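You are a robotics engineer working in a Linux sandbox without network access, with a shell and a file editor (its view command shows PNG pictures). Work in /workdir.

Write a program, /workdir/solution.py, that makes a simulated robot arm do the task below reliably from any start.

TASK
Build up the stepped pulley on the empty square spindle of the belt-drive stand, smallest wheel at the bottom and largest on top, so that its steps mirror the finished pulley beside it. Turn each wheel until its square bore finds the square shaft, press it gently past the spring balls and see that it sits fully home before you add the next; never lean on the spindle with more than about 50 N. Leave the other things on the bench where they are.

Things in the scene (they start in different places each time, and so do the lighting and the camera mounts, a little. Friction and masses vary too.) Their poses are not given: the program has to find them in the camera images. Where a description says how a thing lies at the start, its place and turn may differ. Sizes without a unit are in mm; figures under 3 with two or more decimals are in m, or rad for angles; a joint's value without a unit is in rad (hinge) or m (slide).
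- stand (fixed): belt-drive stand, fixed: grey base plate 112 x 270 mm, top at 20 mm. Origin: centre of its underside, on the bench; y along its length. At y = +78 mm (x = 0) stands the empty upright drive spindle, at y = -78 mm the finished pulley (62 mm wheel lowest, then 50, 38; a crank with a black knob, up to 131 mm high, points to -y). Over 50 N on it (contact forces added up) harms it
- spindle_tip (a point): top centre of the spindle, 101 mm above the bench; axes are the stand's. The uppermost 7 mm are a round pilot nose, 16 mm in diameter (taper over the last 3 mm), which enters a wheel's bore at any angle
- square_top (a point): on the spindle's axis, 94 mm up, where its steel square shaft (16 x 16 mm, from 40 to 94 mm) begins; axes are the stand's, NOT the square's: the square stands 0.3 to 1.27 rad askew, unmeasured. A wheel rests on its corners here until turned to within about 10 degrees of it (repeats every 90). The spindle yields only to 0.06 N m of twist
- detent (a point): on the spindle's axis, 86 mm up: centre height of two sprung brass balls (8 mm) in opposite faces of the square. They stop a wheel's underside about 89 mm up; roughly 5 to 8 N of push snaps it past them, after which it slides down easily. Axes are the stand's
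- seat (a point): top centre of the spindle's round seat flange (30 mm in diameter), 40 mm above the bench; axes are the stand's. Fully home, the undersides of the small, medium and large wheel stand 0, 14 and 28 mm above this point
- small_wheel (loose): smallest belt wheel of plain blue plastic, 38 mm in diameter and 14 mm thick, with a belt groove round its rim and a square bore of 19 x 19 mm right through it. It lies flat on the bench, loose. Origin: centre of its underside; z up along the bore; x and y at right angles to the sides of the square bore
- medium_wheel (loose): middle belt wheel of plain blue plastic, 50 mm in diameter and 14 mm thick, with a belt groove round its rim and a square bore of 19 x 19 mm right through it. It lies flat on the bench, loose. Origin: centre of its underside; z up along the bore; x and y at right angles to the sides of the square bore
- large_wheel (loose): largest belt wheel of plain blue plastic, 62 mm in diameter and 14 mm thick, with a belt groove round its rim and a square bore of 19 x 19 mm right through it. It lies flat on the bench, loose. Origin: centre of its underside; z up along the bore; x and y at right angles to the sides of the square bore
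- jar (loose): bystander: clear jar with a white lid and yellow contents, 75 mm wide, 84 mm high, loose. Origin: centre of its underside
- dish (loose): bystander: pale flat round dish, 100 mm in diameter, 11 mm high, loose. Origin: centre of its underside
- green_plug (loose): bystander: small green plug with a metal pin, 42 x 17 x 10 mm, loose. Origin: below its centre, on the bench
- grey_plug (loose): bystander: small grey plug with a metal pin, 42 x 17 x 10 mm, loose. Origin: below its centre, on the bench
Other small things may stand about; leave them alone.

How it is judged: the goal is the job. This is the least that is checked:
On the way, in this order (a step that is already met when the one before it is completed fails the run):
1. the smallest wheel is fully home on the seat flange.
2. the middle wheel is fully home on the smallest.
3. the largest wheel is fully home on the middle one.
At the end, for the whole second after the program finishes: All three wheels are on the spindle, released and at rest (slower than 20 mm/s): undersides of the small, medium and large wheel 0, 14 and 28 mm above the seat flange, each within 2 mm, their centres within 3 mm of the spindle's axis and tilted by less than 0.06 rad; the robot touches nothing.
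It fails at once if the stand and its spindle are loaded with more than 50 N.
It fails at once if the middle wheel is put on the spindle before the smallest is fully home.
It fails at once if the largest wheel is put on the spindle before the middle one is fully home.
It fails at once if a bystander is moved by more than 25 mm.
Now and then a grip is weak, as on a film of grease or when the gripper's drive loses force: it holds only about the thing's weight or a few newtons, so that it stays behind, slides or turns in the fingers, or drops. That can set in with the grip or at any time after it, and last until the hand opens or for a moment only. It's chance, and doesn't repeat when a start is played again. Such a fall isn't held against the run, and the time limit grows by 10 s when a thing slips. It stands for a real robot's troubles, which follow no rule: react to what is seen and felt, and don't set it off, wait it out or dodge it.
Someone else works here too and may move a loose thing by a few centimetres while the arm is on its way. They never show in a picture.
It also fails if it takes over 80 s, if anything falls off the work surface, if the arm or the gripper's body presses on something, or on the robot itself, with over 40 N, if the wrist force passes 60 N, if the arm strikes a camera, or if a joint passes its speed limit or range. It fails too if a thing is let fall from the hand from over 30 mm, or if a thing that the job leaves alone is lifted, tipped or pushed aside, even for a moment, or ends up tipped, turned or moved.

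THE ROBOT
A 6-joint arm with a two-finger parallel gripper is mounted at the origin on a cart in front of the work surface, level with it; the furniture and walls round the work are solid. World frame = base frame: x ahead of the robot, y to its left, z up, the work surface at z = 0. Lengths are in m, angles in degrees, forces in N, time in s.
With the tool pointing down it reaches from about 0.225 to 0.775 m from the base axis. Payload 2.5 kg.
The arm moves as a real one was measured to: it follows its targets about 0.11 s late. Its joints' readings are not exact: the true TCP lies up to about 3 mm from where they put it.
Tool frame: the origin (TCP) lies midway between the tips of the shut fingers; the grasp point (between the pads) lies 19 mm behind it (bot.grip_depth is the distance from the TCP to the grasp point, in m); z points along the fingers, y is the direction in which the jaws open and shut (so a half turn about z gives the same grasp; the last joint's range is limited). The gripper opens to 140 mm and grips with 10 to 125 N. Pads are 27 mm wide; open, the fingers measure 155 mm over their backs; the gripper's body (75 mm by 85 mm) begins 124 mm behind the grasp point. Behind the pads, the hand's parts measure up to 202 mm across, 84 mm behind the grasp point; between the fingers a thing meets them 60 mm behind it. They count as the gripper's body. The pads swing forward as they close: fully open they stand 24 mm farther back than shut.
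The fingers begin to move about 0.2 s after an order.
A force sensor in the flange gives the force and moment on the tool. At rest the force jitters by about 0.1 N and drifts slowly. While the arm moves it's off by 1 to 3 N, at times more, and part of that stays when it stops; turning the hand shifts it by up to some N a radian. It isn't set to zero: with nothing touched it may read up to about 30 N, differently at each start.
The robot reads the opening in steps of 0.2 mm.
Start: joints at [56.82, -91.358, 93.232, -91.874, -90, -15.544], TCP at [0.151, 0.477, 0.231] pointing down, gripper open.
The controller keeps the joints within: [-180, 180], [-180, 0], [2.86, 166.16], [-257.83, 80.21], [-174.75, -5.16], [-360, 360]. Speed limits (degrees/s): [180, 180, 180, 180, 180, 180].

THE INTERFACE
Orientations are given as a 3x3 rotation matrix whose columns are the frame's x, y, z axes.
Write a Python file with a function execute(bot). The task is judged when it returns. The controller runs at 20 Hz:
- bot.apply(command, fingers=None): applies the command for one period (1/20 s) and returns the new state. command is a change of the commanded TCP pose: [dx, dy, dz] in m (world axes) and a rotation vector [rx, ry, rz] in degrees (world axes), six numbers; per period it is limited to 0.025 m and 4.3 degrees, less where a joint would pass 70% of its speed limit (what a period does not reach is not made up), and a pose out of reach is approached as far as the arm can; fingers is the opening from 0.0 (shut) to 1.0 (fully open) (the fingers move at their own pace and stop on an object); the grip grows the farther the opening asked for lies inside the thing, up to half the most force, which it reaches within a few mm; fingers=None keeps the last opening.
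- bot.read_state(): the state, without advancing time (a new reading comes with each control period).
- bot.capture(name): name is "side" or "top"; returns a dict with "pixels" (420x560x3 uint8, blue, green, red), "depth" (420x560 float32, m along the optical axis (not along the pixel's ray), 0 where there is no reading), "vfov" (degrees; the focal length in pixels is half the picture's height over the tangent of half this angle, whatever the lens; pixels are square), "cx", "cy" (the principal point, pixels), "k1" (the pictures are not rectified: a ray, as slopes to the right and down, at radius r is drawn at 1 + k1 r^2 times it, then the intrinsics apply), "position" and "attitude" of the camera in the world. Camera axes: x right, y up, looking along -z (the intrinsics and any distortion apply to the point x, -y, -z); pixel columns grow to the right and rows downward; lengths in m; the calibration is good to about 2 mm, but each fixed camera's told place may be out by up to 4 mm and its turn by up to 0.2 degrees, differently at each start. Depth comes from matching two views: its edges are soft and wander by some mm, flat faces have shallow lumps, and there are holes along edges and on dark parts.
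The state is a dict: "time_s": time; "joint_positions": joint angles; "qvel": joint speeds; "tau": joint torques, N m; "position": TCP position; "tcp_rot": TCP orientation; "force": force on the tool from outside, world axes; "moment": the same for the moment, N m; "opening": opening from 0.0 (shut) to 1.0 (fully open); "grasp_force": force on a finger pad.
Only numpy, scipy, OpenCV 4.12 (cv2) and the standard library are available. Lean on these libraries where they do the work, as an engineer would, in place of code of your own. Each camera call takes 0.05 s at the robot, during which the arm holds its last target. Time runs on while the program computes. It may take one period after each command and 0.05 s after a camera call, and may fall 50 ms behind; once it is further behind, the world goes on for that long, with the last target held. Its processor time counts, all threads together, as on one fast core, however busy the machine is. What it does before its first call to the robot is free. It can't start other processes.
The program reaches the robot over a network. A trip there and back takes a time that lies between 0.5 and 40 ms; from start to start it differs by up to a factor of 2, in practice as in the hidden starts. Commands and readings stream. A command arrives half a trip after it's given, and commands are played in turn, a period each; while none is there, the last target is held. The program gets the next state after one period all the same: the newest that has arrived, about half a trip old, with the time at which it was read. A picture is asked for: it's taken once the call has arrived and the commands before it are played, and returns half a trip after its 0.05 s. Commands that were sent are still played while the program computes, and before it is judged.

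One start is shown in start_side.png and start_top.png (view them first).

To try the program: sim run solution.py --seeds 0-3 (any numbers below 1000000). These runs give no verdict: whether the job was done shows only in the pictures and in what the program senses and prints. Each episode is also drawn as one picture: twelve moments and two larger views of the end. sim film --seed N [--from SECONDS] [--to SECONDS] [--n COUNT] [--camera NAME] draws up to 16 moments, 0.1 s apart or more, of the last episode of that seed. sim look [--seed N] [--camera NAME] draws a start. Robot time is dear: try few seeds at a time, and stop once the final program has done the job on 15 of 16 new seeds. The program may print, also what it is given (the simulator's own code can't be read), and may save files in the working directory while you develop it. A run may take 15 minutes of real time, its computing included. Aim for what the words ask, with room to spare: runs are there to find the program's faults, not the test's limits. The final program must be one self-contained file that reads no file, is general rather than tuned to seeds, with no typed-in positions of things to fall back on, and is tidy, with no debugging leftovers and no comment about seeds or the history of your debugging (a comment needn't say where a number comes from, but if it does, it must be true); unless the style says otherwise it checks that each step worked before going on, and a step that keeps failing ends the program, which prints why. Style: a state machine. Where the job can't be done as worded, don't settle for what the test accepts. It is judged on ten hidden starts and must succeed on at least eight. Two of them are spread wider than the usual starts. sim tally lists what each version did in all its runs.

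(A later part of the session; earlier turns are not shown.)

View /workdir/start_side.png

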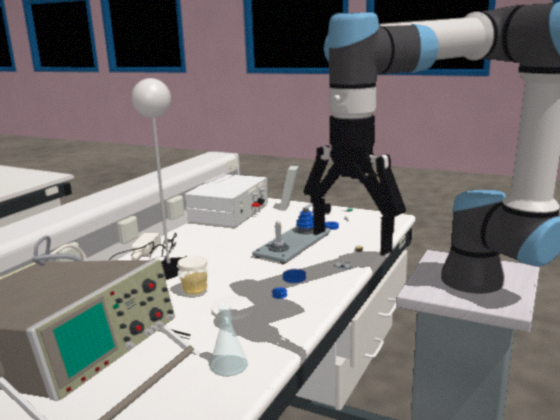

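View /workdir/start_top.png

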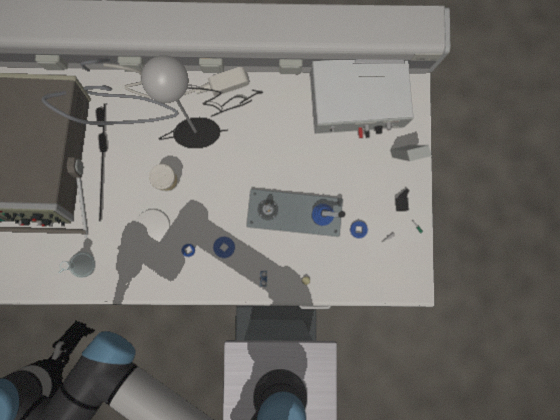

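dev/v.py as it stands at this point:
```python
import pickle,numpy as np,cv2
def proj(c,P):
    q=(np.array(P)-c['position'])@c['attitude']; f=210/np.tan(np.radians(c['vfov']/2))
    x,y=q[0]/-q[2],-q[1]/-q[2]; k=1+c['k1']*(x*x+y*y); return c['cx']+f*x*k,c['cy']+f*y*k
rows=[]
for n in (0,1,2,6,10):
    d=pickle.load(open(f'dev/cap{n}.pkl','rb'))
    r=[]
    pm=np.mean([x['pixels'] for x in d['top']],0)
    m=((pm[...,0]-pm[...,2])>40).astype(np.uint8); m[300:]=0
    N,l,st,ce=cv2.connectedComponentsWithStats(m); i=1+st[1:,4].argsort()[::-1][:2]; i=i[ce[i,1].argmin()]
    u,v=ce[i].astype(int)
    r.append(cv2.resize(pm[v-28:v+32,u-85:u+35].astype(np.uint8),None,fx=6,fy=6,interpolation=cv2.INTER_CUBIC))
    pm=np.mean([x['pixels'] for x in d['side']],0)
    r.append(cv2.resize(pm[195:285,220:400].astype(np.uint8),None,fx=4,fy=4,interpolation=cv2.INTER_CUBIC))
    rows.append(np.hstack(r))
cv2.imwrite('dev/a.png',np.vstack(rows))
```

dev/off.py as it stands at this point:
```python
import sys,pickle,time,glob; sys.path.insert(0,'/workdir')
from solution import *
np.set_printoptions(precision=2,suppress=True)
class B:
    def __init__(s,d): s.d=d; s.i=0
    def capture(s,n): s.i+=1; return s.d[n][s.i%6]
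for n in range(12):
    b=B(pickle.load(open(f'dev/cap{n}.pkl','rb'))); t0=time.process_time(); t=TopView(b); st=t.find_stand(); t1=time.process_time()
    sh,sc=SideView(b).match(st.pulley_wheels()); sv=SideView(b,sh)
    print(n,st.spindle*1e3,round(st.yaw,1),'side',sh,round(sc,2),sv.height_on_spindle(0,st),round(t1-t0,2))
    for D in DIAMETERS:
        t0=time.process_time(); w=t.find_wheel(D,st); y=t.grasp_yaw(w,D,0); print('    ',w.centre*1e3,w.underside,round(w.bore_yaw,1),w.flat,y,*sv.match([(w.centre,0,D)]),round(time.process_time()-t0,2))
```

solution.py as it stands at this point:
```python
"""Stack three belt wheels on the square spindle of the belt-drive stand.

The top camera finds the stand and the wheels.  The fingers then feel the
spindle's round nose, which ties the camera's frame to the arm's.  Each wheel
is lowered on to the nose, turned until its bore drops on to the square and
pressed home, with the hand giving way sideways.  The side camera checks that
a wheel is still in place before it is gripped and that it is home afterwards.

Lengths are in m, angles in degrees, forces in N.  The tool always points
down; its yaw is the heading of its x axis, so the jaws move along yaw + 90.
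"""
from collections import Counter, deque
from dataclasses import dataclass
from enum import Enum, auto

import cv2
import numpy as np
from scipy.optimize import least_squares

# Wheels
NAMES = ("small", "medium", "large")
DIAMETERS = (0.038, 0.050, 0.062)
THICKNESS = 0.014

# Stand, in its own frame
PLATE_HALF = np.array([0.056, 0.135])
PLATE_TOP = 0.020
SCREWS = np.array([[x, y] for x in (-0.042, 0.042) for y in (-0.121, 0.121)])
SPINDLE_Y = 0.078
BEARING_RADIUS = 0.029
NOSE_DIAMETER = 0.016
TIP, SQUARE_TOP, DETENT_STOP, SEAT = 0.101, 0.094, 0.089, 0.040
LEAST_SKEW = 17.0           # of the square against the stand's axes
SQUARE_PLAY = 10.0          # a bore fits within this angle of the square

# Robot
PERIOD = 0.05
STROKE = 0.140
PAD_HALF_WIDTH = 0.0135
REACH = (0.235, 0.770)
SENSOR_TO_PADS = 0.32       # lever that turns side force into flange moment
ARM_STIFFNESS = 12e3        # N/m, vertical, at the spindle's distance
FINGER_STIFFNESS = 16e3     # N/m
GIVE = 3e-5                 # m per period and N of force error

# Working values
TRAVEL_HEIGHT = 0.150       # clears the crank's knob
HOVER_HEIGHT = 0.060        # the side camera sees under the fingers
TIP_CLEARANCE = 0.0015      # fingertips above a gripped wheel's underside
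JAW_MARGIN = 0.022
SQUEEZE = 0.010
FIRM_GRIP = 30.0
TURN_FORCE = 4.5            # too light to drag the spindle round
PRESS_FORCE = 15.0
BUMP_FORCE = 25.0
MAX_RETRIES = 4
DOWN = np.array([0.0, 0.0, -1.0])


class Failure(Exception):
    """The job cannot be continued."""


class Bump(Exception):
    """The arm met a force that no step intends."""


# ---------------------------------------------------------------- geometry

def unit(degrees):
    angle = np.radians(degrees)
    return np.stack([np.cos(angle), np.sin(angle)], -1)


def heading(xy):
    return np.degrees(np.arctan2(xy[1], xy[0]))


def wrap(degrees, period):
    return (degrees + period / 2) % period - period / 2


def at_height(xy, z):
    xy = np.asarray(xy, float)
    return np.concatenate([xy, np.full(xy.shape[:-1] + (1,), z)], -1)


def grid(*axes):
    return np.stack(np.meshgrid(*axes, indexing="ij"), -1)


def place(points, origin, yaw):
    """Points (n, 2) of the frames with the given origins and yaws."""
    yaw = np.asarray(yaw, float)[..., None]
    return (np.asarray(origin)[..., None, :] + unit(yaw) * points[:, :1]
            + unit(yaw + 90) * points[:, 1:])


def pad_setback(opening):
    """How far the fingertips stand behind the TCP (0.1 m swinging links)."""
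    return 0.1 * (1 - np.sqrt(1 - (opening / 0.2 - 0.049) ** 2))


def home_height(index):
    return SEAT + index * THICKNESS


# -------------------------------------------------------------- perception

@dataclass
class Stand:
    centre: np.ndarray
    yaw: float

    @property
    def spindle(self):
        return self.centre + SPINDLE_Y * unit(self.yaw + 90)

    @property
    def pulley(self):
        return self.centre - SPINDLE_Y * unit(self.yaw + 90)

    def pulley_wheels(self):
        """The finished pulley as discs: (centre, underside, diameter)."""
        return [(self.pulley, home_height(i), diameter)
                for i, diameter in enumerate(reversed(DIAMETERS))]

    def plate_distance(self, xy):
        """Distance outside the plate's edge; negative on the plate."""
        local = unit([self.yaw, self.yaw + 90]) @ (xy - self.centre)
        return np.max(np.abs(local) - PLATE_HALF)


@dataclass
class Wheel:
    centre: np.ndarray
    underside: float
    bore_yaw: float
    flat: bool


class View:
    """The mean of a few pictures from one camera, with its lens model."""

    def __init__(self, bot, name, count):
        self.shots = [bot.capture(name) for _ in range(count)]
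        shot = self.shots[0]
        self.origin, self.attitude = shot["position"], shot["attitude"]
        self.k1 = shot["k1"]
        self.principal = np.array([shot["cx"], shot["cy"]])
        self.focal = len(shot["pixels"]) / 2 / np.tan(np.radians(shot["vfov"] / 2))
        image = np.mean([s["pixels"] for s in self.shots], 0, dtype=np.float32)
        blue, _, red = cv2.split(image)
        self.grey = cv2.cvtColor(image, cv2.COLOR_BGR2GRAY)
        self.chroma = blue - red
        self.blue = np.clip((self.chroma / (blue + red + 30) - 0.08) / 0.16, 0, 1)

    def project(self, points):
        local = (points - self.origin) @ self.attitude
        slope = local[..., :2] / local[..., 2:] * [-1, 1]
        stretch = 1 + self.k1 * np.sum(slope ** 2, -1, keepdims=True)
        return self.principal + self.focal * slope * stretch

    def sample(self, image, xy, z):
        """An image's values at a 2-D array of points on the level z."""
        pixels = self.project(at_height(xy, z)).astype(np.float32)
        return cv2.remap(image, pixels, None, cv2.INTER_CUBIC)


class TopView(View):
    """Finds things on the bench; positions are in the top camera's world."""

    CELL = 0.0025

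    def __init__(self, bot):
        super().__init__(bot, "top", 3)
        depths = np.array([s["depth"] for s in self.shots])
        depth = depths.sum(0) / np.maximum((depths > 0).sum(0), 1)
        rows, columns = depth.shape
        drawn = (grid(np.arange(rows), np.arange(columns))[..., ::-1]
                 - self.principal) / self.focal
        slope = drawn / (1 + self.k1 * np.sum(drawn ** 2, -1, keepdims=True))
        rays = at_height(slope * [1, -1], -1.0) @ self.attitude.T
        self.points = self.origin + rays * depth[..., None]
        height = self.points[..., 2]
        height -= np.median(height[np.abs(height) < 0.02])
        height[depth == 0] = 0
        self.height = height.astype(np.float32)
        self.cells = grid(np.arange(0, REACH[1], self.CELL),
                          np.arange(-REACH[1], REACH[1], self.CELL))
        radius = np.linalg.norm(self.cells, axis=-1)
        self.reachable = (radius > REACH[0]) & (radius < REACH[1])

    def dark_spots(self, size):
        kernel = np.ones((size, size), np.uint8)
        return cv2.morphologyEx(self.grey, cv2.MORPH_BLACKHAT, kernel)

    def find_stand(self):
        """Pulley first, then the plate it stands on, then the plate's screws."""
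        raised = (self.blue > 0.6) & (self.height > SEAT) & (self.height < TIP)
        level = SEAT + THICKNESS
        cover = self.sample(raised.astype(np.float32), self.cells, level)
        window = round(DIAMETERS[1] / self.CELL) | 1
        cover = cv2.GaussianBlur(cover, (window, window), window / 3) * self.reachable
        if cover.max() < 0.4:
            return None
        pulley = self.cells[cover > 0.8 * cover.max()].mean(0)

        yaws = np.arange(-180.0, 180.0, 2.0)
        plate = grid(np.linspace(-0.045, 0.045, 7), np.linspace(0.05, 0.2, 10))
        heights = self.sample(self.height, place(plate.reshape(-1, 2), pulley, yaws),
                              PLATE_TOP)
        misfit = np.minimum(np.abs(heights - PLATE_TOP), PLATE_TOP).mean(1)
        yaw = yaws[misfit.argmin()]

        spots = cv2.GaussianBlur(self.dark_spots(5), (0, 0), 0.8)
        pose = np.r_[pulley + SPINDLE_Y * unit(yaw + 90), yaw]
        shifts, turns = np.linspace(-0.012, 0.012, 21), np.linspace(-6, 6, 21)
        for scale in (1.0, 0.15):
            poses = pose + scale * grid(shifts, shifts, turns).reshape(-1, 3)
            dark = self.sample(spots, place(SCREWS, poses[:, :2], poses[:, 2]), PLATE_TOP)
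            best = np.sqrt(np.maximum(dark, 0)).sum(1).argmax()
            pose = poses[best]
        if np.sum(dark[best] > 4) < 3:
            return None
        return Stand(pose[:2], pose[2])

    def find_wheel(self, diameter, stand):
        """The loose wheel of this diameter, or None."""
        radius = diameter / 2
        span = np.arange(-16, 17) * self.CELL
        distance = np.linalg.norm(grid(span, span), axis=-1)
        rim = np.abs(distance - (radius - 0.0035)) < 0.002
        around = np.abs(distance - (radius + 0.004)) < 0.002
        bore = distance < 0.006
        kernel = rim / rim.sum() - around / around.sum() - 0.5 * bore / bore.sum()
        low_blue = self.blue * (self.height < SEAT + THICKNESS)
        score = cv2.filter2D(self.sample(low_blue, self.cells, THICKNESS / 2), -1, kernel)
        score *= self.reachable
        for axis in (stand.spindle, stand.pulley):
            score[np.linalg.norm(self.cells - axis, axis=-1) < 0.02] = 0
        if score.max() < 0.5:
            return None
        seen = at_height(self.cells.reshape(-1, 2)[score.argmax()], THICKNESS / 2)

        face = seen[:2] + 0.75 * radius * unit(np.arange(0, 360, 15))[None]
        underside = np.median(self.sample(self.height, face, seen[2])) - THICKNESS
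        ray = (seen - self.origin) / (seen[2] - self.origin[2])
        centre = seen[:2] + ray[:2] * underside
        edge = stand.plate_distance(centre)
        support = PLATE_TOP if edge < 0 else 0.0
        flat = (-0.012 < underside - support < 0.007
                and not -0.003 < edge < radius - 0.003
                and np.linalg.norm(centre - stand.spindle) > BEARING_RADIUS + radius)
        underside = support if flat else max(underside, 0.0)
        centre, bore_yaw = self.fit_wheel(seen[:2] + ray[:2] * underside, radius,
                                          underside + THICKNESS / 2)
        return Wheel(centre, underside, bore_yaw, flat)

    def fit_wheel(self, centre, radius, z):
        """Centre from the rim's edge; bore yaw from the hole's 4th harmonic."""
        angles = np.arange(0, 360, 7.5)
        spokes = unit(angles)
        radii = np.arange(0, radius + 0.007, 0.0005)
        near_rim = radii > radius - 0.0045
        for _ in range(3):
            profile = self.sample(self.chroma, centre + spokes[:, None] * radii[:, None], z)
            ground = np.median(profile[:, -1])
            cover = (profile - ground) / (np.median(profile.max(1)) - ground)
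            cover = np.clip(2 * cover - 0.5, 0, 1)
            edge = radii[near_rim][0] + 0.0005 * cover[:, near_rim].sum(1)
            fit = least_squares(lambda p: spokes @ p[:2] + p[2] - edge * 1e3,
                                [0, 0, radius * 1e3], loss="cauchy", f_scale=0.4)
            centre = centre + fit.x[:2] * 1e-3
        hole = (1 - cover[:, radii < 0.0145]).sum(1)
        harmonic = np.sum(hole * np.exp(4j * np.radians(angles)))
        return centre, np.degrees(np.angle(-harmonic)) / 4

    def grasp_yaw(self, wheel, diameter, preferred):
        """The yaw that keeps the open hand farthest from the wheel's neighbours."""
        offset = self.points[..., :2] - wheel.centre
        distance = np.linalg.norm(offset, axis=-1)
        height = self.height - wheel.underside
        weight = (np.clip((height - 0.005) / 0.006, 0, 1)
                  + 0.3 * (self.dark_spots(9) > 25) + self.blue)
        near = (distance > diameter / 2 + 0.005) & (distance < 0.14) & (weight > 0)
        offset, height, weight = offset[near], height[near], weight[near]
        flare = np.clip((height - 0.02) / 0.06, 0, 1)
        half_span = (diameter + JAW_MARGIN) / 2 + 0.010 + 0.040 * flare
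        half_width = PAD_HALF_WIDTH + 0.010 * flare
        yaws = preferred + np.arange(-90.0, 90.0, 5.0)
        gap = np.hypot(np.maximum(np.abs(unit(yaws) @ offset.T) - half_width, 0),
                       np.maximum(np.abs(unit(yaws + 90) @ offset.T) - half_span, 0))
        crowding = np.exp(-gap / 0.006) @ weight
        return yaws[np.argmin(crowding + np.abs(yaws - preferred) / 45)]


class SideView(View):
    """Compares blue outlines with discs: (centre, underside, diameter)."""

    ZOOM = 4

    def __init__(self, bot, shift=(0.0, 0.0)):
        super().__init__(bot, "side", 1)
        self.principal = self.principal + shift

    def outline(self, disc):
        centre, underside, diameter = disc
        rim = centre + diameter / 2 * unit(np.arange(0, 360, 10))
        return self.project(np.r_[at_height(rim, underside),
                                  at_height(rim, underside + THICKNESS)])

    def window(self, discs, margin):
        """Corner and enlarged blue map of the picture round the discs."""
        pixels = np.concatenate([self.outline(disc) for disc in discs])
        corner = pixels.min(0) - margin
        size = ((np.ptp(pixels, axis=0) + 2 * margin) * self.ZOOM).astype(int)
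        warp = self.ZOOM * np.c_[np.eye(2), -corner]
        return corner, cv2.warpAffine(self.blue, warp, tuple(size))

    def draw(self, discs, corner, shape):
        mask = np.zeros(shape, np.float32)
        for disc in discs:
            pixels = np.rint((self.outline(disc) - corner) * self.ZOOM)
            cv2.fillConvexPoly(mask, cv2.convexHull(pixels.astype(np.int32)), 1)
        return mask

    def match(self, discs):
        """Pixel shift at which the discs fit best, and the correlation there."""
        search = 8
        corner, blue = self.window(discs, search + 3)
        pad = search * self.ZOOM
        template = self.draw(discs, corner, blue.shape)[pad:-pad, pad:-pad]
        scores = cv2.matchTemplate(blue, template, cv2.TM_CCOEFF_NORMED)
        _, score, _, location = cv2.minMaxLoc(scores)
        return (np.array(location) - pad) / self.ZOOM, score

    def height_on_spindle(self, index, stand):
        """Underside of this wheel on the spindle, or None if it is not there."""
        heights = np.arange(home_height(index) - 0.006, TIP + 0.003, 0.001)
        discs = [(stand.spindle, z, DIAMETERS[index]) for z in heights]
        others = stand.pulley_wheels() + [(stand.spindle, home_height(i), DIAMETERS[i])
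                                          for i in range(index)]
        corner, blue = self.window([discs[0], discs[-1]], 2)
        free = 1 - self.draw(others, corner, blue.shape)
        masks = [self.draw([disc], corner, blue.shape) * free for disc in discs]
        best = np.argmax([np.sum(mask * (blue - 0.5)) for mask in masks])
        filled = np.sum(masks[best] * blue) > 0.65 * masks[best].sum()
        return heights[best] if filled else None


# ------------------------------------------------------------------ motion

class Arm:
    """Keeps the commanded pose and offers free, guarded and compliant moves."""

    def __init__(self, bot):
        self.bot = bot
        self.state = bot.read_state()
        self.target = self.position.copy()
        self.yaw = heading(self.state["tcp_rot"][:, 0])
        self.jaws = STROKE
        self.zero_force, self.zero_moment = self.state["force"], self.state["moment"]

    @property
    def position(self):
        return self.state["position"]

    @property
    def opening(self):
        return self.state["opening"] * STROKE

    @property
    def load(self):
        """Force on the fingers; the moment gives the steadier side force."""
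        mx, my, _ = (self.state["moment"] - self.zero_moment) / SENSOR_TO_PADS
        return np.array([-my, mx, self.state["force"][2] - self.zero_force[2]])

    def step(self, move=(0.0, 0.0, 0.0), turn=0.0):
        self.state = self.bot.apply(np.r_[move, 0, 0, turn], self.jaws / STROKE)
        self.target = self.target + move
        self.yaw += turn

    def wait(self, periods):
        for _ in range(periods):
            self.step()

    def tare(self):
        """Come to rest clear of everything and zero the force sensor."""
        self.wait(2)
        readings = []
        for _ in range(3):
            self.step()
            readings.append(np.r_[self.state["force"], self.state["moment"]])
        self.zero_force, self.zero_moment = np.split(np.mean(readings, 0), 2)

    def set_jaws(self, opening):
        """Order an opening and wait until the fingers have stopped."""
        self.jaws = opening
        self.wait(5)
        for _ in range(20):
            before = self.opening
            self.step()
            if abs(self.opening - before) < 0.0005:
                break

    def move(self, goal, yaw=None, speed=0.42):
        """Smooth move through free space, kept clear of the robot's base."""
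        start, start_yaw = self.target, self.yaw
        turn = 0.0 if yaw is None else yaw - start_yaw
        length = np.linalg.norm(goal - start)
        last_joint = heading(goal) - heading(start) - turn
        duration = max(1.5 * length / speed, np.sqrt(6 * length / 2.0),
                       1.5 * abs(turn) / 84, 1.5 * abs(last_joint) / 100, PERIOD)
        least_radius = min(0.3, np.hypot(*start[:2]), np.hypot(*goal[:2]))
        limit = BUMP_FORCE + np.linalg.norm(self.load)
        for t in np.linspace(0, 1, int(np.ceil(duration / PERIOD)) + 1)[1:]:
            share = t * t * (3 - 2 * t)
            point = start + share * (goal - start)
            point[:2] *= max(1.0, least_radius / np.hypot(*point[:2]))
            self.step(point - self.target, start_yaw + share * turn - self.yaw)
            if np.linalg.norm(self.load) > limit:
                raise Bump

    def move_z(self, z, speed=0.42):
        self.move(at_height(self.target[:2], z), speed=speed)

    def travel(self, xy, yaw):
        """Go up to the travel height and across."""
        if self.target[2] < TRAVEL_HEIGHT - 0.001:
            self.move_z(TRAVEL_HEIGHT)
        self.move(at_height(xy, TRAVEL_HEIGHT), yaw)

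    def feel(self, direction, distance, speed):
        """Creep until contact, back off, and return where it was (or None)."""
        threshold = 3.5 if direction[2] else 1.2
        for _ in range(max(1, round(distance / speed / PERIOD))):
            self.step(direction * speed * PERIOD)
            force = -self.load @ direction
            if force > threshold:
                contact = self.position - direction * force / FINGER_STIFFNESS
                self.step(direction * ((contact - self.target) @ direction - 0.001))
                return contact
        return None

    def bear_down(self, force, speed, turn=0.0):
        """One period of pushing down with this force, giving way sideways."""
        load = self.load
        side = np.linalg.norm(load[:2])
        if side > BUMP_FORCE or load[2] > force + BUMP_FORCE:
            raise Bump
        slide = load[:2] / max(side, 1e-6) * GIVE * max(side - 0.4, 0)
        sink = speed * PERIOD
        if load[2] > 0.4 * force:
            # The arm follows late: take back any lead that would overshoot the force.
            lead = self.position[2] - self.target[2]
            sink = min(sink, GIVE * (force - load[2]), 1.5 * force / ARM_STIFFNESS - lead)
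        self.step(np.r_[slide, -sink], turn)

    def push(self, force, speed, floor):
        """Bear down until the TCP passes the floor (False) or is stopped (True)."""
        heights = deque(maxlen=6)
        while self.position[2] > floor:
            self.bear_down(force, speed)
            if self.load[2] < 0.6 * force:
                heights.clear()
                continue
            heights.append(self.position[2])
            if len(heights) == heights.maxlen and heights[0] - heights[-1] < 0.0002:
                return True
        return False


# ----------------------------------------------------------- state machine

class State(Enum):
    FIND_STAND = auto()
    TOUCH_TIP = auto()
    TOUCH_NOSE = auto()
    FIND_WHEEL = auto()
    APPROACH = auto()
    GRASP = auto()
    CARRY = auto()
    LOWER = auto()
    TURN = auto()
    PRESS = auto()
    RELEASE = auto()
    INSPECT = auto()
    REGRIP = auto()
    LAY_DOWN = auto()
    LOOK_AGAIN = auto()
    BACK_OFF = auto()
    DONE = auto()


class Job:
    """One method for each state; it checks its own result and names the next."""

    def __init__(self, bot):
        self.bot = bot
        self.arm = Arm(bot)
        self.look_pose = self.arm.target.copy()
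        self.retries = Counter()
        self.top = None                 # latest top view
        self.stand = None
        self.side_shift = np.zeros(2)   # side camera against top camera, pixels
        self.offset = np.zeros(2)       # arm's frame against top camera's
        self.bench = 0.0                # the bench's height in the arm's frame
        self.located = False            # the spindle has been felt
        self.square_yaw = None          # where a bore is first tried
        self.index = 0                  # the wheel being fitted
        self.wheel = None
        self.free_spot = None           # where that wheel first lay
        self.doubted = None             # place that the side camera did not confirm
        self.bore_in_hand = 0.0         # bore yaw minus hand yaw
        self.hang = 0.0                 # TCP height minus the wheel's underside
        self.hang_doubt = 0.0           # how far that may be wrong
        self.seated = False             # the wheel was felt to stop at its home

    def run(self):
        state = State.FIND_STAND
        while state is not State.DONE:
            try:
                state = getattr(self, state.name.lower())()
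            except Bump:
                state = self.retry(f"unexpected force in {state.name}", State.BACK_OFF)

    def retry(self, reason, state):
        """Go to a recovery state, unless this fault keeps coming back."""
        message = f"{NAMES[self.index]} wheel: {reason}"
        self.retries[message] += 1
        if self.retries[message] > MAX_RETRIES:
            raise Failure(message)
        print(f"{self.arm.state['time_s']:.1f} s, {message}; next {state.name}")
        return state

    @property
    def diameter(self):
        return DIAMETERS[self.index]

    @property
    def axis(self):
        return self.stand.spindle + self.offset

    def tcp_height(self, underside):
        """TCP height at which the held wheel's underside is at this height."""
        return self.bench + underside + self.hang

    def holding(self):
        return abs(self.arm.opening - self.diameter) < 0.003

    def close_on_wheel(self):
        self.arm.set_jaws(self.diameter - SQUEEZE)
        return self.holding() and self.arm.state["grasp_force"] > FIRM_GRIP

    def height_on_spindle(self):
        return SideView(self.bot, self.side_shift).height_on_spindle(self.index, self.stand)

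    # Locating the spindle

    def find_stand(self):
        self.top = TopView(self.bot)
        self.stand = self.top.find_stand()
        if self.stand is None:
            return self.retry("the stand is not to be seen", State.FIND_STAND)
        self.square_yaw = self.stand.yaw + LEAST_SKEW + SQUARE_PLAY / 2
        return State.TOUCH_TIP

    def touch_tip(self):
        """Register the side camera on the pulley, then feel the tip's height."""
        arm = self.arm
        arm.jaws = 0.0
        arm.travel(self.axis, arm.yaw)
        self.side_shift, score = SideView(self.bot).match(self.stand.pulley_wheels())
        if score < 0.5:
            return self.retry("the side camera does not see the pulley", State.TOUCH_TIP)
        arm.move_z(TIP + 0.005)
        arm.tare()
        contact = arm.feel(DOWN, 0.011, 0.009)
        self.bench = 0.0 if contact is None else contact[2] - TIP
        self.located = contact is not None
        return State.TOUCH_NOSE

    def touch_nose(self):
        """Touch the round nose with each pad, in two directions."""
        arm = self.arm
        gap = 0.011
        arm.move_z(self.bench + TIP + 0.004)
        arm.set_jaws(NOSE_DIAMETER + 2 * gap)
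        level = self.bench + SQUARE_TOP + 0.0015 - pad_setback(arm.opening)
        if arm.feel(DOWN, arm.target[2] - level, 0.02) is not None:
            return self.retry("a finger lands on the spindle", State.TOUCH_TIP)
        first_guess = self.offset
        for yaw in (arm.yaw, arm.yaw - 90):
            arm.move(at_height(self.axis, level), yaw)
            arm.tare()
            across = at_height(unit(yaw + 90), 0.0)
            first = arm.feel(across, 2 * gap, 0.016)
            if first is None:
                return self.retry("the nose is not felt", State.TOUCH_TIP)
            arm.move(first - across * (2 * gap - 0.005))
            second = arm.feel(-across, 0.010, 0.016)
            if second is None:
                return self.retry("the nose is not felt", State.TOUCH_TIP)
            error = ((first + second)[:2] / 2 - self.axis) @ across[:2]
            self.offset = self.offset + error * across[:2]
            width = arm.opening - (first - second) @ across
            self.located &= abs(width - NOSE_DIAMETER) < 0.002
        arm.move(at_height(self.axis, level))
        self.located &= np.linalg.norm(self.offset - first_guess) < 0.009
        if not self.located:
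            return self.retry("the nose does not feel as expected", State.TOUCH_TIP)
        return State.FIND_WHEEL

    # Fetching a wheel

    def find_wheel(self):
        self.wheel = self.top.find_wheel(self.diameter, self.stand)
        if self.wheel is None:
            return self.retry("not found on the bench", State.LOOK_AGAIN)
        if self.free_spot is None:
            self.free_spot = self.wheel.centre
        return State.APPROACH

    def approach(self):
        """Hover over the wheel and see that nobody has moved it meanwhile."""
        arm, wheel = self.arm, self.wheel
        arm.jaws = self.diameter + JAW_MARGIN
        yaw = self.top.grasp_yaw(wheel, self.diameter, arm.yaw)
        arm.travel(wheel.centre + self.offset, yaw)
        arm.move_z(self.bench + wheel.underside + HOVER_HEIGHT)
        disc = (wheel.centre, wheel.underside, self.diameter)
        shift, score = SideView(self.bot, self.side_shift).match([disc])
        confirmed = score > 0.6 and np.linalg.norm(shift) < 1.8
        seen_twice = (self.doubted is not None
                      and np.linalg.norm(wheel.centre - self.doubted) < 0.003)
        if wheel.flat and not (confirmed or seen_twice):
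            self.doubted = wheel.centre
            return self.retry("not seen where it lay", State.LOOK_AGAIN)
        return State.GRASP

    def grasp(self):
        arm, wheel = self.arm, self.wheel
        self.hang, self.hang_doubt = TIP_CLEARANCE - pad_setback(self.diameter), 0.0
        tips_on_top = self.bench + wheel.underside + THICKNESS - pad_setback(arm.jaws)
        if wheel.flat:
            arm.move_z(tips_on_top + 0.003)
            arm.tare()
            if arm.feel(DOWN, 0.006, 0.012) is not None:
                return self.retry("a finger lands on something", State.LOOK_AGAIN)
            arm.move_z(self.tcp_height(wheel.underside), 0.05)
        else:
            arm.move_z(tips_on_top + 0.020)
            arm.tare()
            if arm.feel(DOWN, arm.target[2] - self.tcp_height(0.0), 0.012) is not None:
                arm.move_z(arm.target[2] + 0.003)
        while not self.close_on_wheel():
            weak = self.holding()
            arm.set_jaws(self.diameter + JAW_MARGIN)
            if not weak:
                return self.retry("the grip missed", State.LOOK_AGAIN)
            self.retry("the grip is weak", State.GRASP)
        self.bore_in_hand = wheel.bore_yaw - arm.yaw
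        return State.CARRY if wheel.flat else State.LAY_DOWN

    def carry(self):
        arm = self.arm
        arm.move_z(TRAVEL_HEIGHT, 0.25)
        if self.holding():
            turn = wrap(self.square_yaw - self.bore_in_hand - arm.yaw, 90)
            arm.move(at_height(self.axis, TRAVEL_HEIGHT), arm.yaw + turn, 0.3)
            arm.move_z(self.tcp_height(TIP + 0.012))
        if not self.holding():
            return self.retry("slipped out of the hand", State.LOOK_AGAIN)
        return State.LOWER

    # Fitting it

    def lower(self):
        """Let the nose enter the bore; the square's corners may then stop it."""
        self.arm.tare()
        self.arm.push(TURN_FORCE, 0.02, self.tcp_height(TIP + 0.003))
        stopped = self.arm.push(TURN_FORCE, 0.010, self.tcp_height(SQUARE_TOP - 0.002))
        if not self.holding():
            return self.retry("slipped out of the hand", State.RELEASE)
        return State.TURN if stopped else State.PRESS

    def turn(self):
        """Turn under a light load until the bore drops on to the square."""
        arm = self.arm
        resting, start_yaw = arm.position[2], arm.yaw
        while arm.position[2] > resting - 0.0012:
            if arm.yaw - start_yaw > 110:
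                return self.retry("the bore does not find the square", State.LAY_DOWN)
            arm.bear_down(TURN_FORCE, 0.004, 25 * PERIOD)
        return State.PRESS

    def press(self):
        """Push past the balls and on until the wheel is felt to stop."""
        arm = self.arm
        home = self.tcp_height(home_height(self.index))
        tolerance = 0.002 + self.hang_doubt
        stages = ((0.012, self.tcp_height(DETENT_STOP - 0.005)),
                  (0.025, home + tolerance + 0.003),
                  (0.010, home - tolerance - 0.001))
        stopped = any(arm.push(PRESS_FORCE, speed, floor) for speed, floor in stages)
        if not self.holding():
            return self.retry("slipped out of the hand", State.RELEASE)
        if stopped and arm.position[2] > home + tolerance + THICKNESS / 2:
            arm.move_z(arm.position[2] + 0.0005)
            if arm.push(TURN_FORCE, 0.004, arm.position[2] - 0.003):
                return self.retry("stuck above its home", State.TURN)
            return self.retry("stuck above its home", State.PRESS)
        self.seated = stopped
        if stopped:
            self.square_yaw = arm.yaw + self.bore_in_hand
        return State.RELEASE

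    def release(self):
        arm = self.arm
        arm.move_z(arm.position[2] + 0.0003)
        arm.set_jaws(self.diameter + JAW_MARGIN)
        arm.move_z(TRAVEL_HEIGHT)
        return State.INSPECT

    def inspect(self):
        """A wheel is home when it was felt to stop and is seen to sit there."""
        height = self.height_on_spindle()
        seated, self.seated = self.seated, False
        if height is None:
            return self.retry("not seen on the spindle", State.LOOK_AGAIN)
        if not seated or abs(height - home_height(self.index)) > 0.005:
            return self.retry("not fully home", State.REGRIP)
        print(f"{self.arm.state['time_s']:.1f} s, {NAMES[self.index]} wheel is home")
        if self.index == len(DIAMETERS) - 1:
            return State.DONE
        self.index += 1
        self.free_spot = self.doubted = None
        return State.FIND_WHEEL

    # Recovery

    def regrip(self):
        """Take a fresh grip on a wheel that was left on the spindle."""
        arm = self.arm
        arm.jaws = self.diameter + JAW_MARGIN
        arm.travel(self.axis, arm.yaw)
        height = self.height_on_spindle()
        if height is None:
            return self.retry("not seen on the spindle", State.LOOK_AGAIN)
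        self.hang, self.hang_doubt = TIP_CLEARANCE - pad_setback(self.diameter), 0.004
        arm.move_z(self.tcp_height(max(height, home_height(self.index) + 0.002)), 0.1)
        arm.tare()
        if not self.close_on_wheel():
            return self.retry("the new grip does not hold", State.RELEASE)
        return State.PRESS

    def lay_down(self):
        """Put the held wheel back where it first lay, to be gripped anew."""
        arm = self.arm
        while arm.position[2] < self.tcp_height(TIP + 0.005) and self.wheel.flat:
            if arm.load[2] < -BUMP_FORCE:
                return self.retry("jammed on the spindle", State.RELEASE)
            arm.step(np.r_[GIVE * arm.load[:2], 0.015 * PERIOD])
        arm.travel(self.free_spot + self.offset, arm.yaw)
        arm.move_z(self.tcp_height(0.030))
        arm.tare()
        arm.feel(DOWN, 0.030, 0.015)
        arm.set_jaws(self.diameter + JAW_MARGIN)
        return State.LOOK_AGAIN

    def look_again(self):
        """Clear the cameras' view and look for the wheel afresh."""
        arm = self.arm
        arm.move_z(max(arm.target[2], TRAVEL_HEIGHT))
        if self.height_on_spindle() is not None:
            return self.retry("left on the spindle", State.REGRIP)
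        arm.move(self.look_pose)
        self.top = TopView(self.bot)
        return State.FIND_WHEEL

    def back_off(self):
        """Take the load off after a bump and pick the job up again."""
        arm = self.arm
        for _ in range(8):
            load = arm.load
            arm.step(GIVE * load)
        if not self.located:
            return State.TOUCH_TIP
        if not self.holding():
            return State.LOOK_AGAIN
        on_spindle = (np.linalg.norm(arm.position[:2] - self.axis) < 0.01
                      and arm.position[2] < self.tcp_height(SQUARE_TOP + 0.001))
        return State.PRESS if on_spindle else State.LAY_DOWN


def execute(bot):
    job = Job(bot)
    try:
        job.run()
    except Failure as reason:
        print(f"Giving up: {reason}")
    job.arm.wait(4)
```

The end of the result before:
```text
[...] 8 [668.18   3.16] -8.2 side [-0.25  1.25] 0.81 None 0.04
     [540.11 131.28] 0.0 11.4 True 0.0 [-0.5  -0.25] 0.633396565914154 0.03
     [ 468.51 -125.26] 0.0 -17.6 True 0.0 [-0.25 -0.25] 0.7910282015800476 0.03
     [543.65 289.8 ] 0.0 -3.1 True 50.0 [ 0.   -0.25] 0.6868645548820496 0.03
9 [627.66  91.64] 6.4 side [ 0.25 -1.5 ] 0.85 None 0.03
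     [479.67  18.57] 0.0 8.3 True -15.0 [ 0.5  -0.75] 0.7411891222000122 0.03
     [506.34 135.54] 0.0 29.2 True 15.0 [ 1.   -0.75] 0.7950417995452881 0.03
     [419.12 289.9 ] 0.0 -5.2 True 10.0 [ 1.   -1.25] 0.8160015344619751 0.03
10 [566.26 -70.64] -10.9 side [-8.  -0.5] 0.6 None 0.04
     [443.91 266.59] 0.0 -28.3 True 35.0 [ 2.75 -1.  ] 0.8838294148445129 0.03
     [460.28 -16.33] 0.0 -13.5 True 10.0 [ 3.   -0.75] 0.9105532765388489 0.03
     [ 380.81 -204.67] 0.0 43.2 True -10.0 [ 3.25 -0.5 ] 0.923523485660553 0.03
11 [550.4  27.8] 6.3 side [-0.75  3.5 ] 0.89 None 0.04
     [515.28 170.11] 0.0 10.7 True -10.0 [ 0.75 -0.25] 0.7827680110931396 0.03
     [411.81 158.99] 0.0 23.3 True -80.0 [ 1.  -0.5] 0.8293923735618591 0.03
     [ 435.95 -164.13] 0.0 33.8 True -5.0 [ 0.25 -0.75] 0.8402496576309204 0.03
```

```bash
cd /workdir; cat > dev/v.py <<'E'
exec(open('dev/off.py').read().split('for n in')[0])
rows=[]
for n in (0,8,9,11,6):
    b=B(pickle.load(open(f'dev/cap{n}.pkl','rb'))); sv=SideView(b); t=TopView(b); st=t.find_stand()
    sh,sc=sv.match(st.pulley_wheels()); sv=SideView(b,sh)
    c=lambda im: cv2.resize(np.clip(im,0,255).astype(np.uint8)[190:300,240:380],None,fx=4,fy=4,interpolation=cv2.INTER_CUBIC)
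    im=c(sv.shots[0]['pixels'])
    for d in st.pulley_wheels(): cv2.polylines(im,[cv2.convexHull(((sv.outline(d)-[240,190])*4+1.5).astype(np.int32))],True,(0,0,255))
    rows.append(np.hstack([im,cv2.cvtColor(c(sv.blue*255),8),cv2.cvtColor(c(sv.chroma*1.5+40),8)]))
cv2.imwrite('dev/a.png',np.vstack(rows[:4]))
E
python3 dev/v.py
```

View /workdir/dev/a.png

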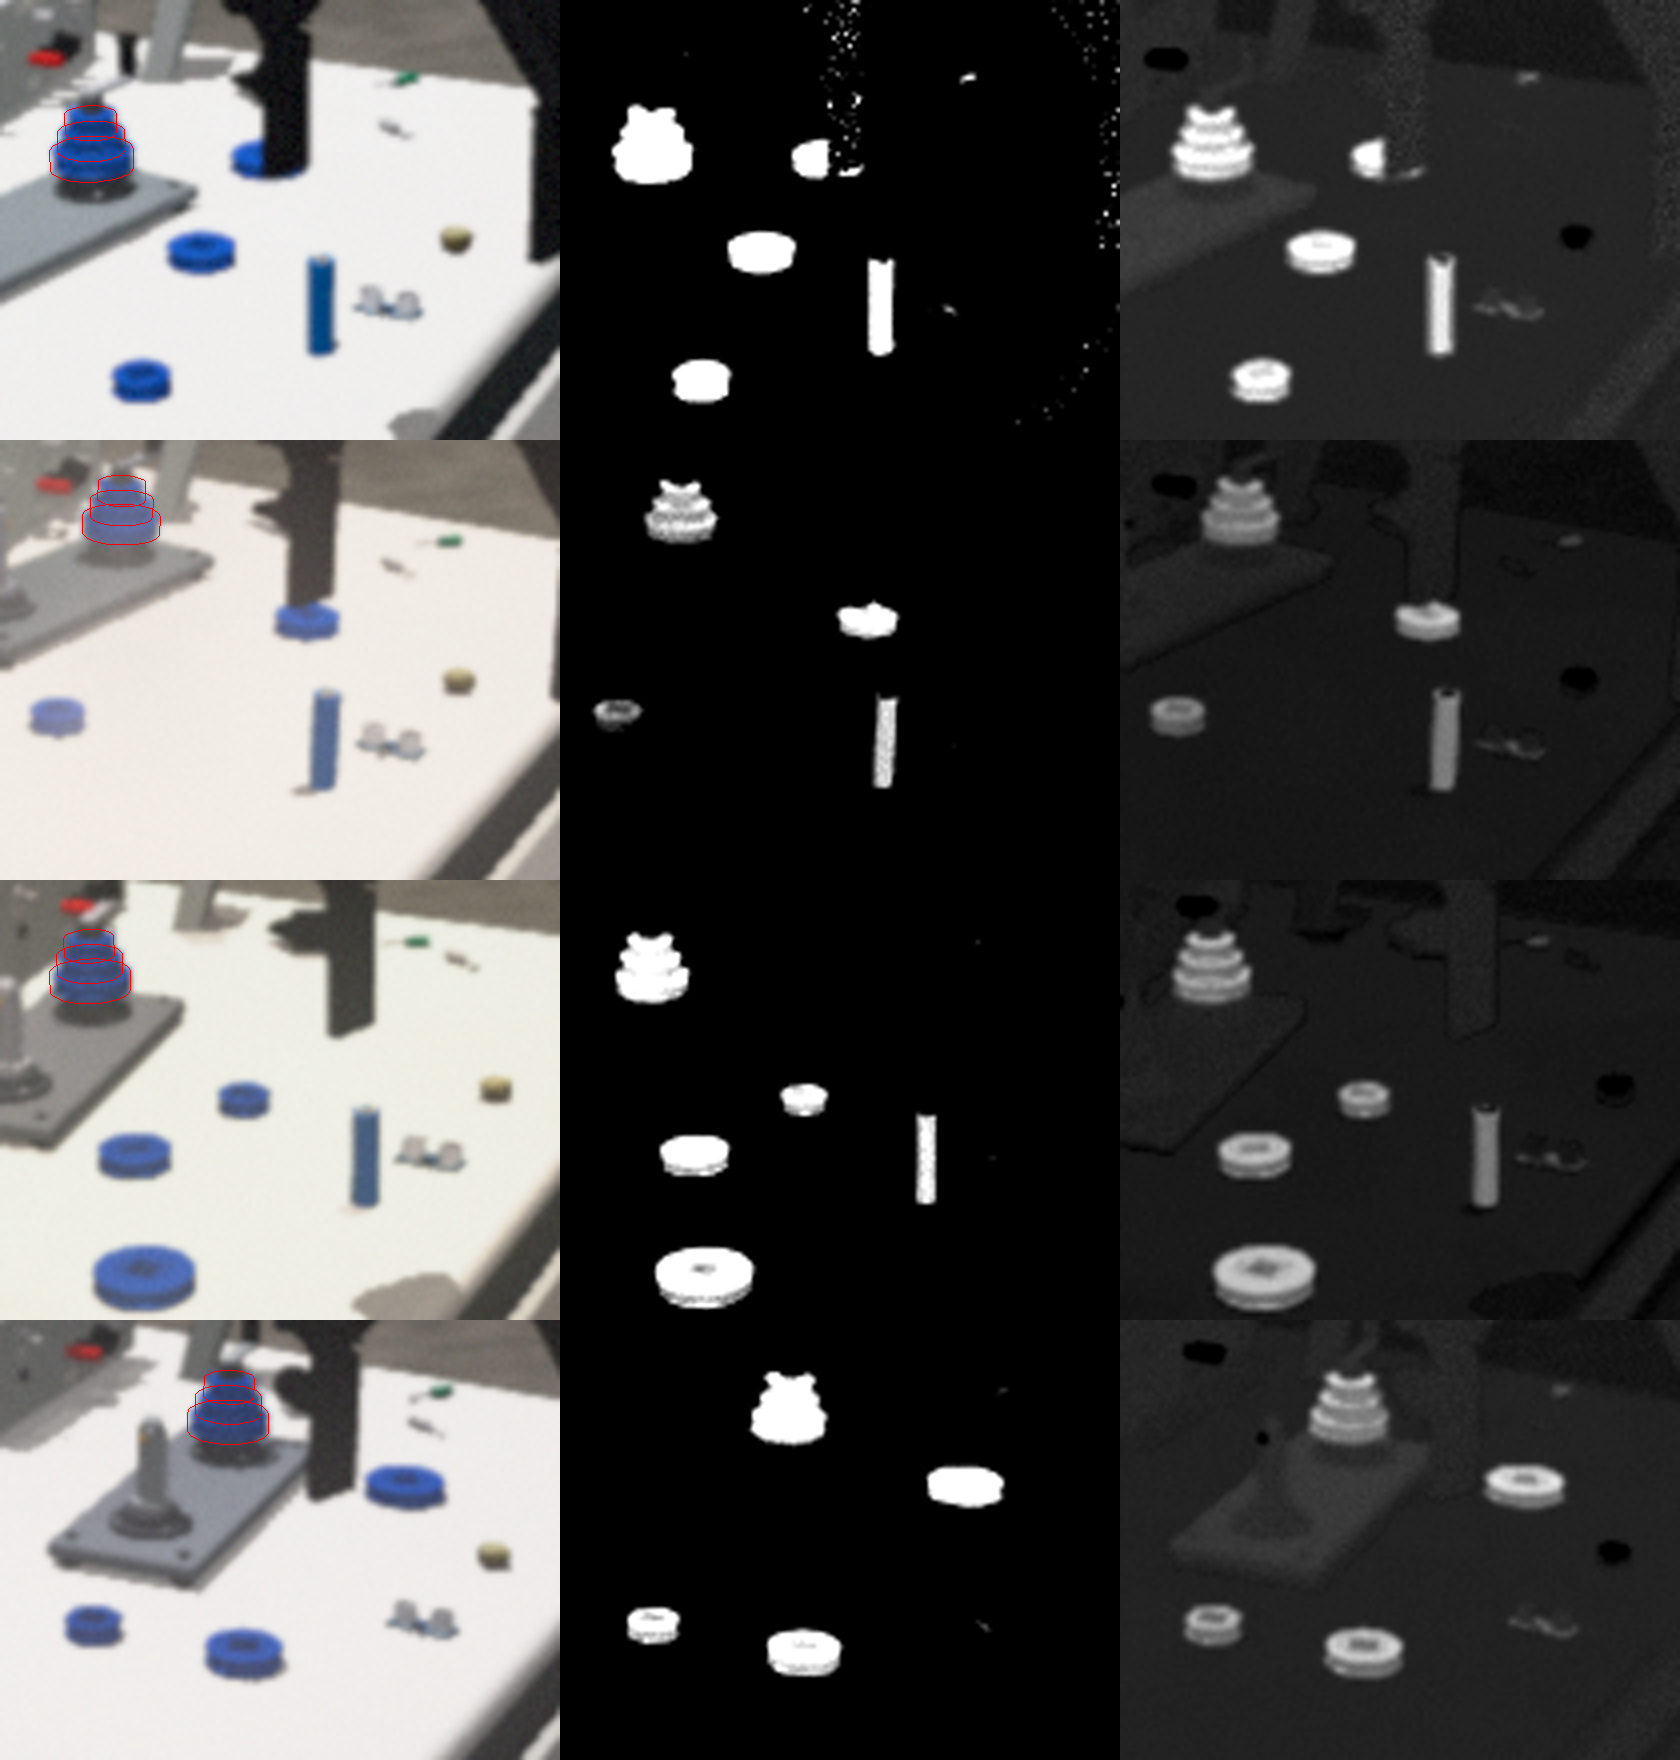

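```bash
cd /workdir; python3 - <<'E'
s=open('solution.py').read()
s=s.replace("""        self.chroma = blue - red
        self.blue = np.clip((self.chroma / (blue + red + 30) - 0.08) / 0.16, 0, 1)
""","""        bright = self.grey > np.percentile(self.grey[::4, ::4], 80)
        self.chroma = blue - red * (blue[bright].sum() / red[bright].sum())
        self.blue = np.clip((self.chroma - 20) / 25, 0, 1)
""")
open('solution.py','w').write(s)
E
python3 dev/off.py | cut -c1-90
cat > dev/run.py <<'E'
import sys,pickle,os,importlib; sys.path.insert(0,'/workdir')
import numpy as np, solution as S
np.set_printoptions(precision=1,suppress=True,linewidth=200)
def execute(bot):
    log=[]; tag=['']; caps=[]
    job=S.Job(bot); arm=job.arm; step=arm.step
    def st(*a,**k):
        step(*a,**k); log.append((tag[0],arm.target.copy(),arm.yaw,arm.jaws,arm.state,arm.load,arm.position[2]-job.tcp_height(0)))
    arm.step=st
    for cls,name in((S.SideView,'match'),(S.SideView,'height_on_spindle')):
        def w(f,name=name):
            def g(self,*a):
                r=f(self,*a); print('      ',name,r); caps.append((arm.state['time_s'],self.shots[0]['pixels'])); return r
            return g
        setattr(cls,name,w(getattr(cls,name)))
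    for s in S.State:
        n=s.name.lower()
        if hasattr(job,n):
            def w(f,n=n):
                def g():
                    tag[0]=f'{n}{job.index}'; i=len(log); y=arm.yaw
                    try: return f()
                    finally:
                        L=np.array([l[5] for l in log[i:]] or [[0,0,0]])
                        xy=(arm.position[:2]-job.axis)*1e3 if job.stand else 0
                        if n not in('find_stand','find_wheel','inspect'): print(f"  {arm.state['time_s']:5.1f} {tag[0]:12s} h={(arm.position[2]-job.tcp_height(0))*1e3:.1f} hmin={min([l[6] for l in log[i:]] or [0])*1e3:.1f} turn={arm.yaw-y:.0f} side={np.hypot(L[:,0],L[:,1]).max():.1f} fz={L[:,2].max():.1f} open={arm.opening*1e3:.1f} g={arm.state['grasp_force']:.0f}",xy if n in('lower','turn','press') else '', (job.offset*1e3,round(job.bench*1e3,1)) if n=='touch_nose' else '')
                return g
            setattr(job,n,w(getattr(job,n)))
    try:
        job.run(); print('DONE')
    except S.Failure as e: print('FAIL',e)
    finally:
        n=0
        while os.path.exists(f'/workdir/dev/log{n}.pkl'): n+=1
        pickle.dump((log,caps,job.top.shots),open(f'/workdir/dev/log{n}.pkl','wb')); print('log',n)
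    arm.wait(4)
E
cat > dev/show.py <<'E'
import pickle,sys,numpy as np
np.set_printoptions(precision=1,suppress=True,linewidth=200)
L=pickle.load(open(f'dev/log{sys.argv[1]}.pkl','rb'))[0]
for t,p,y,w,s,l,h in L:
    if t in sys.argv[2:]: print(t,f"{s['time_s']:.2f} h{h*1e3:.2f}",s['position'][:2]*1e3,f"lead{(s['position']-p)[2]*1e3:.2f} y{y:.0f} w{s['opening']*140:.1f} g{s['grasp_force']:.0f}",l,f"mz{s['moment'][2]*1e3:.0f}")
E
sim run dev/run.py --seeds 0
```

```text
0 [625.75 127.45] -11.3 side [0.5 3.5] 0.94 None 0.05
     [425.77 225.82] 0.0 -44.6 True 0.0 [ 1.   -0.75] 0.9421190619468689 0.04
     [483.01  23.55] 0.0 -5.9 True 0.0 [ 0.25 -0.75] 0.9435904026031494 0.04
     [ 517.5  -169.55] 0.0 -10.4 True -80.0 [-1.   -0.75] 0.5791000723838806 0.03
1 [591.67  52.31] 10.5 side [ 0.5  -0.75] 0.95 None 0.05
     [519.17 250.47] 0.0 18.2 True 60.0 [ 0.25 -0.75] 0.9197242259979248 0.03
     [ 396.44 -197.13] 0.0 -21.2 True 0.0 [-0.25 -0.5 ] 0.9179348349571228 0.03
     [453.65 115.74] 0.0 -5.8 True -45.0 [ 0. -1.] 0.9422968029975891 0.03
2 [683.22   0.82] -9.3 side [-1.75  2.25] 0.95 None 0.04
     [434.96 139.81] 0.0 -28.1 True 0.0 [ 0.5  -0.25] 0.953061044216156 0.04
     [513.27 197.74] 0.0 16.6 True 10.0 [ 0.75 -0.5 ] 0.9582760334014893 0.04
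     [ 529.6  -125.28] 0.0 -30.6 True -40.0 [ 0.5  -0.25] 0.9549902677536011 0.04
3 [653.71 103.73] 1.9 side [-0.5  -1.25] 0.94 None 0.04
     [468.3  105.73] 0.0 -21.9 True 30.0 [ 0.5  -0.25] 0.9163204431533813 0.04
     [ 533.07 -161.54] 0.0 -8.3 True 60.0 [-0.25 -0.5 ] 0.8320105671882629 0.04
     [521.22 169.97] 0.0 -0.7 True 5.0 [ 0.   -0.25] 0.938987135887146 0.04
4 [680.09  17.63] -9.9 side [-2.25  1.25] 0.94 None 0.04
     [ 539.04 -113.18] 0.0 38.9 True -35.0 [ 0.5 -0.5] 0.9256987571716309 0.04
     [322.09 322.66] 0.0 6.5 True 0.0 [ 1. -1.] 0.9218526482582092 0.04
     [514.32  15.6 ] 0.0 26.4 True 45.0 [ 0.5 -0.5] 0.9371011853218079 0.04
5 [612.34 189.56] -5.1 side [-0.25  0.  ] 0.94 None 0.04
     [ 505.55 -104.42] 0.0 34.4 True -20.0 [ 0.  -0.5] 0.9138396978378296 0.04
     [372.65 252.16] 0.0 -40.6 True 30.0 [ 0.25 -0.75] 0.9363842010498047 0.04
     [461.19  52.47] 0.0 -43.2 True 20.0 [ 0.  -0.5] 0.9413297772407532 0.04
6 [658.82  49.83] -2.8 side [0.   0.25] 0.94 None 0.04
     [548.96 -20.14] 0.0 38.7 True 0.0 [ 0.25 -0.5 ] 0.9409420490264893 0.04
     [433.84 328.69] 0.0 -17.3 True 0.0 [-0.25 -0.5 ] 0.959634006023407 0.04
     [ 411.05 -112.47] 0.0 -18.5 True -65.0 [ 0.25 -0.25] 0.9603708982467651 0.04
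7 [655.35  -9.63] -6.1 side [ 0.25 -0.25] 0.93 None 0.04
     [443.25 110.06] 0.0 -11.6 True -65.0 [-0.25 -0.25] 0.9090798497200012 0.04
     [427.53 281.48] 0.0 -42.2 True 10.0 [-0.25 -0.25] 0.9366384148597717 0.04
     [465.32 -86.34] 0.0 -22.9 True 0.0 [-0.25 -0.25] 0.9336874485015869 0.04
8 [668.16   3.18] -8.2 side [-0.5   1.25] 0.91 None 0.04
     [540.12 131.28] 0.0 11.3 True 0.0 [-0.25 -0.25] 0.8365776538848877 0.04
     [ 468.5  -125.29] 0.0 -17.6 True 0.0 [ 0.   -0.25] 0.901543140411377 0.03
     [543.66 289.81] 0.0 -3.2 True 50.0 [ 0.25 -0.25] 0.9030517935752869 0.04
9 [627.57  91.61] 6.4 side [ 0.5  -1.75] 0.91 None 0.04
     [479.67  18.58] 0.0 8.3 True -15.0 [ 0.25 -0.75] 0.85787433385849 0.04
     [506.32 135.5 ] 0.0 29.3 True 15.0 [ 0.5 -0.5] 0.903875470161438 0.04
     [419.14 289.83] 0.0 -5.3 True 10.0 [ 0.75 -1.  ] 0.9143773317337036 0.04
10 [566.13 -70.68] -10.8 side [-8.  -0.5] 0.62 None 0.04
     [443.93 266.61] 0.0 -28.3 True 35.0 [ 2.75 -1.25] 0.950130820274353 0.04
     [460.29 -16.32] 0.0 -13.5 True 10.0 [ 3. -1.] 0.9619321823120117 0.04
     [ 380.81 -204.67] 0.0 43.2 True -10.0 [ 3.   -0.75] 0.9672725796699524 0.04
11 [550.29  27.75] 6.3 side [-0.75  3.25] 0.92 None 0.04
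     [515.28 170.11] 0.0 10.7 True -10.0 [ 0.75 -0.25] 0.8818199634552002 0.04
     [411.81 158.99] 0.0 23.3 True -80.0 [ 1.   -0.25] 0.9109437465667725 0.04
     [ 435.95 -164.13] 0.0 33.8 True -5.0 [ 0.25 -0.5 ] 0.9194788932800293 0.04
seed 0: ran (42.11 s)
  peaks (forces smoothed over 0.04 s; joint_speed as a share of its limit): {'wrist_N': 9.49, 'joint_speed': 0.45}
  printed:
           match (array([0.5, 3.2]), 0.935905933380127)
        3.6 touch_tip0   h=100.5 hmin=102.5 turn=0 side=3.7 fz=9.2 open=0.0 g=4  
       10.6 touch_nose0  h=94.5 hmin=94.4 turn=-90 side=9.7 fz=4.9 open=38.0 g=0  (array([-2.1,  0.9]), np.float64(2.0))
           match (array([ 1. , -0.2]), 0.9242845773696899)
       12.5 approach0    h=71.1 hmin=71.1 turn=0 side=0.9 fz=2.4 open=59.9 g=0  
    14.7 s, small wheel: the grip missed; next LOOK_AGAIN
       14.7 grasp0       h=0.0 hmin=0.0 turn=0 side=2.4 fz=7.6 open=59.9 g=0  
           height_on_spindle None
       16.9 look_again0  h=226.9 hmin=0.0 turn=0 side=0.6 fz=1.5 open=59.9 g=0  
           match (array([ 1.2, -0.2]), 0.9235727190971375)
       19.0 approach0    h=70.6 hmin=70.6 turn=0 side=0.6 fz=2.1 open=59.9 g=0  
    21.2 s, small wheel: the grip missed; next LOOK_AGAIN
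       21.2 grasp0       h=0.0 hmin=0.0 turn=0 side=2.4 fz=7.8 open=59.9 g=0  
           height_on_spindle None
       23.3 look_again0  h=226.7 hmin=0.0 turn=0 side=0.7 fz=2.4 open=59.9 g=0  
           match (array([ 1. , -0.2]), 0.9350590705871582)
       25.4 approach0    h=70.6 hmin=70.6 turn=0 side=0.7 fz=1.1 open=59.9 g=0  
    27.7 s, small wheel: the grip missed; next LOOK_AGAIN
       27.7 grasp0       h=0.0 hmin=0.0 turn=0 side=2.3 fz=7.1 open=59.9 g=0  
           height_on_spindle None
       29.8 look_again0  h=226.7 hmin=0.0 turn=0 side=0.8 fz=1.2 open=59.9 g=0  
           match (array([ 1. , -0.2]), 0.9340706467628479)
       31.9 approach0    h=70.6 hmin=70.6 turn=0 side=0.7 fz=1.9 open=59.9 g=0  
    34.1 s, small wheel: the grip missed; next LOOK_AGAIN
       34.1 grasp0       h=0.0 hmin=-0.0 turn=0 side=2.2 fz=8.3 open=59.9 g=0  
           height_on_spindle None
       36.2 look_again0  h=226.8 hmin=0.0 turn=0 side=0.7 fz=2.4 open=59.9 g=0  
           match (array([ 1. , -0.2]), 0.9315948486328125)
       38.3 approach0    h=70.6 hmin=70.6 turn=0 side=0.7 fz=2.1 open=59.9 g=0  
       40.6 grasp0       h=0.0 hmin=-0.0 turn=0 side=2.3 fz=7.5 open=59.9 g=0  
    FAIL small wheel: the grip missed
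    log 0
seed 0 drawn, picture: /workdir/pics/film_14_0.png
1 run
```

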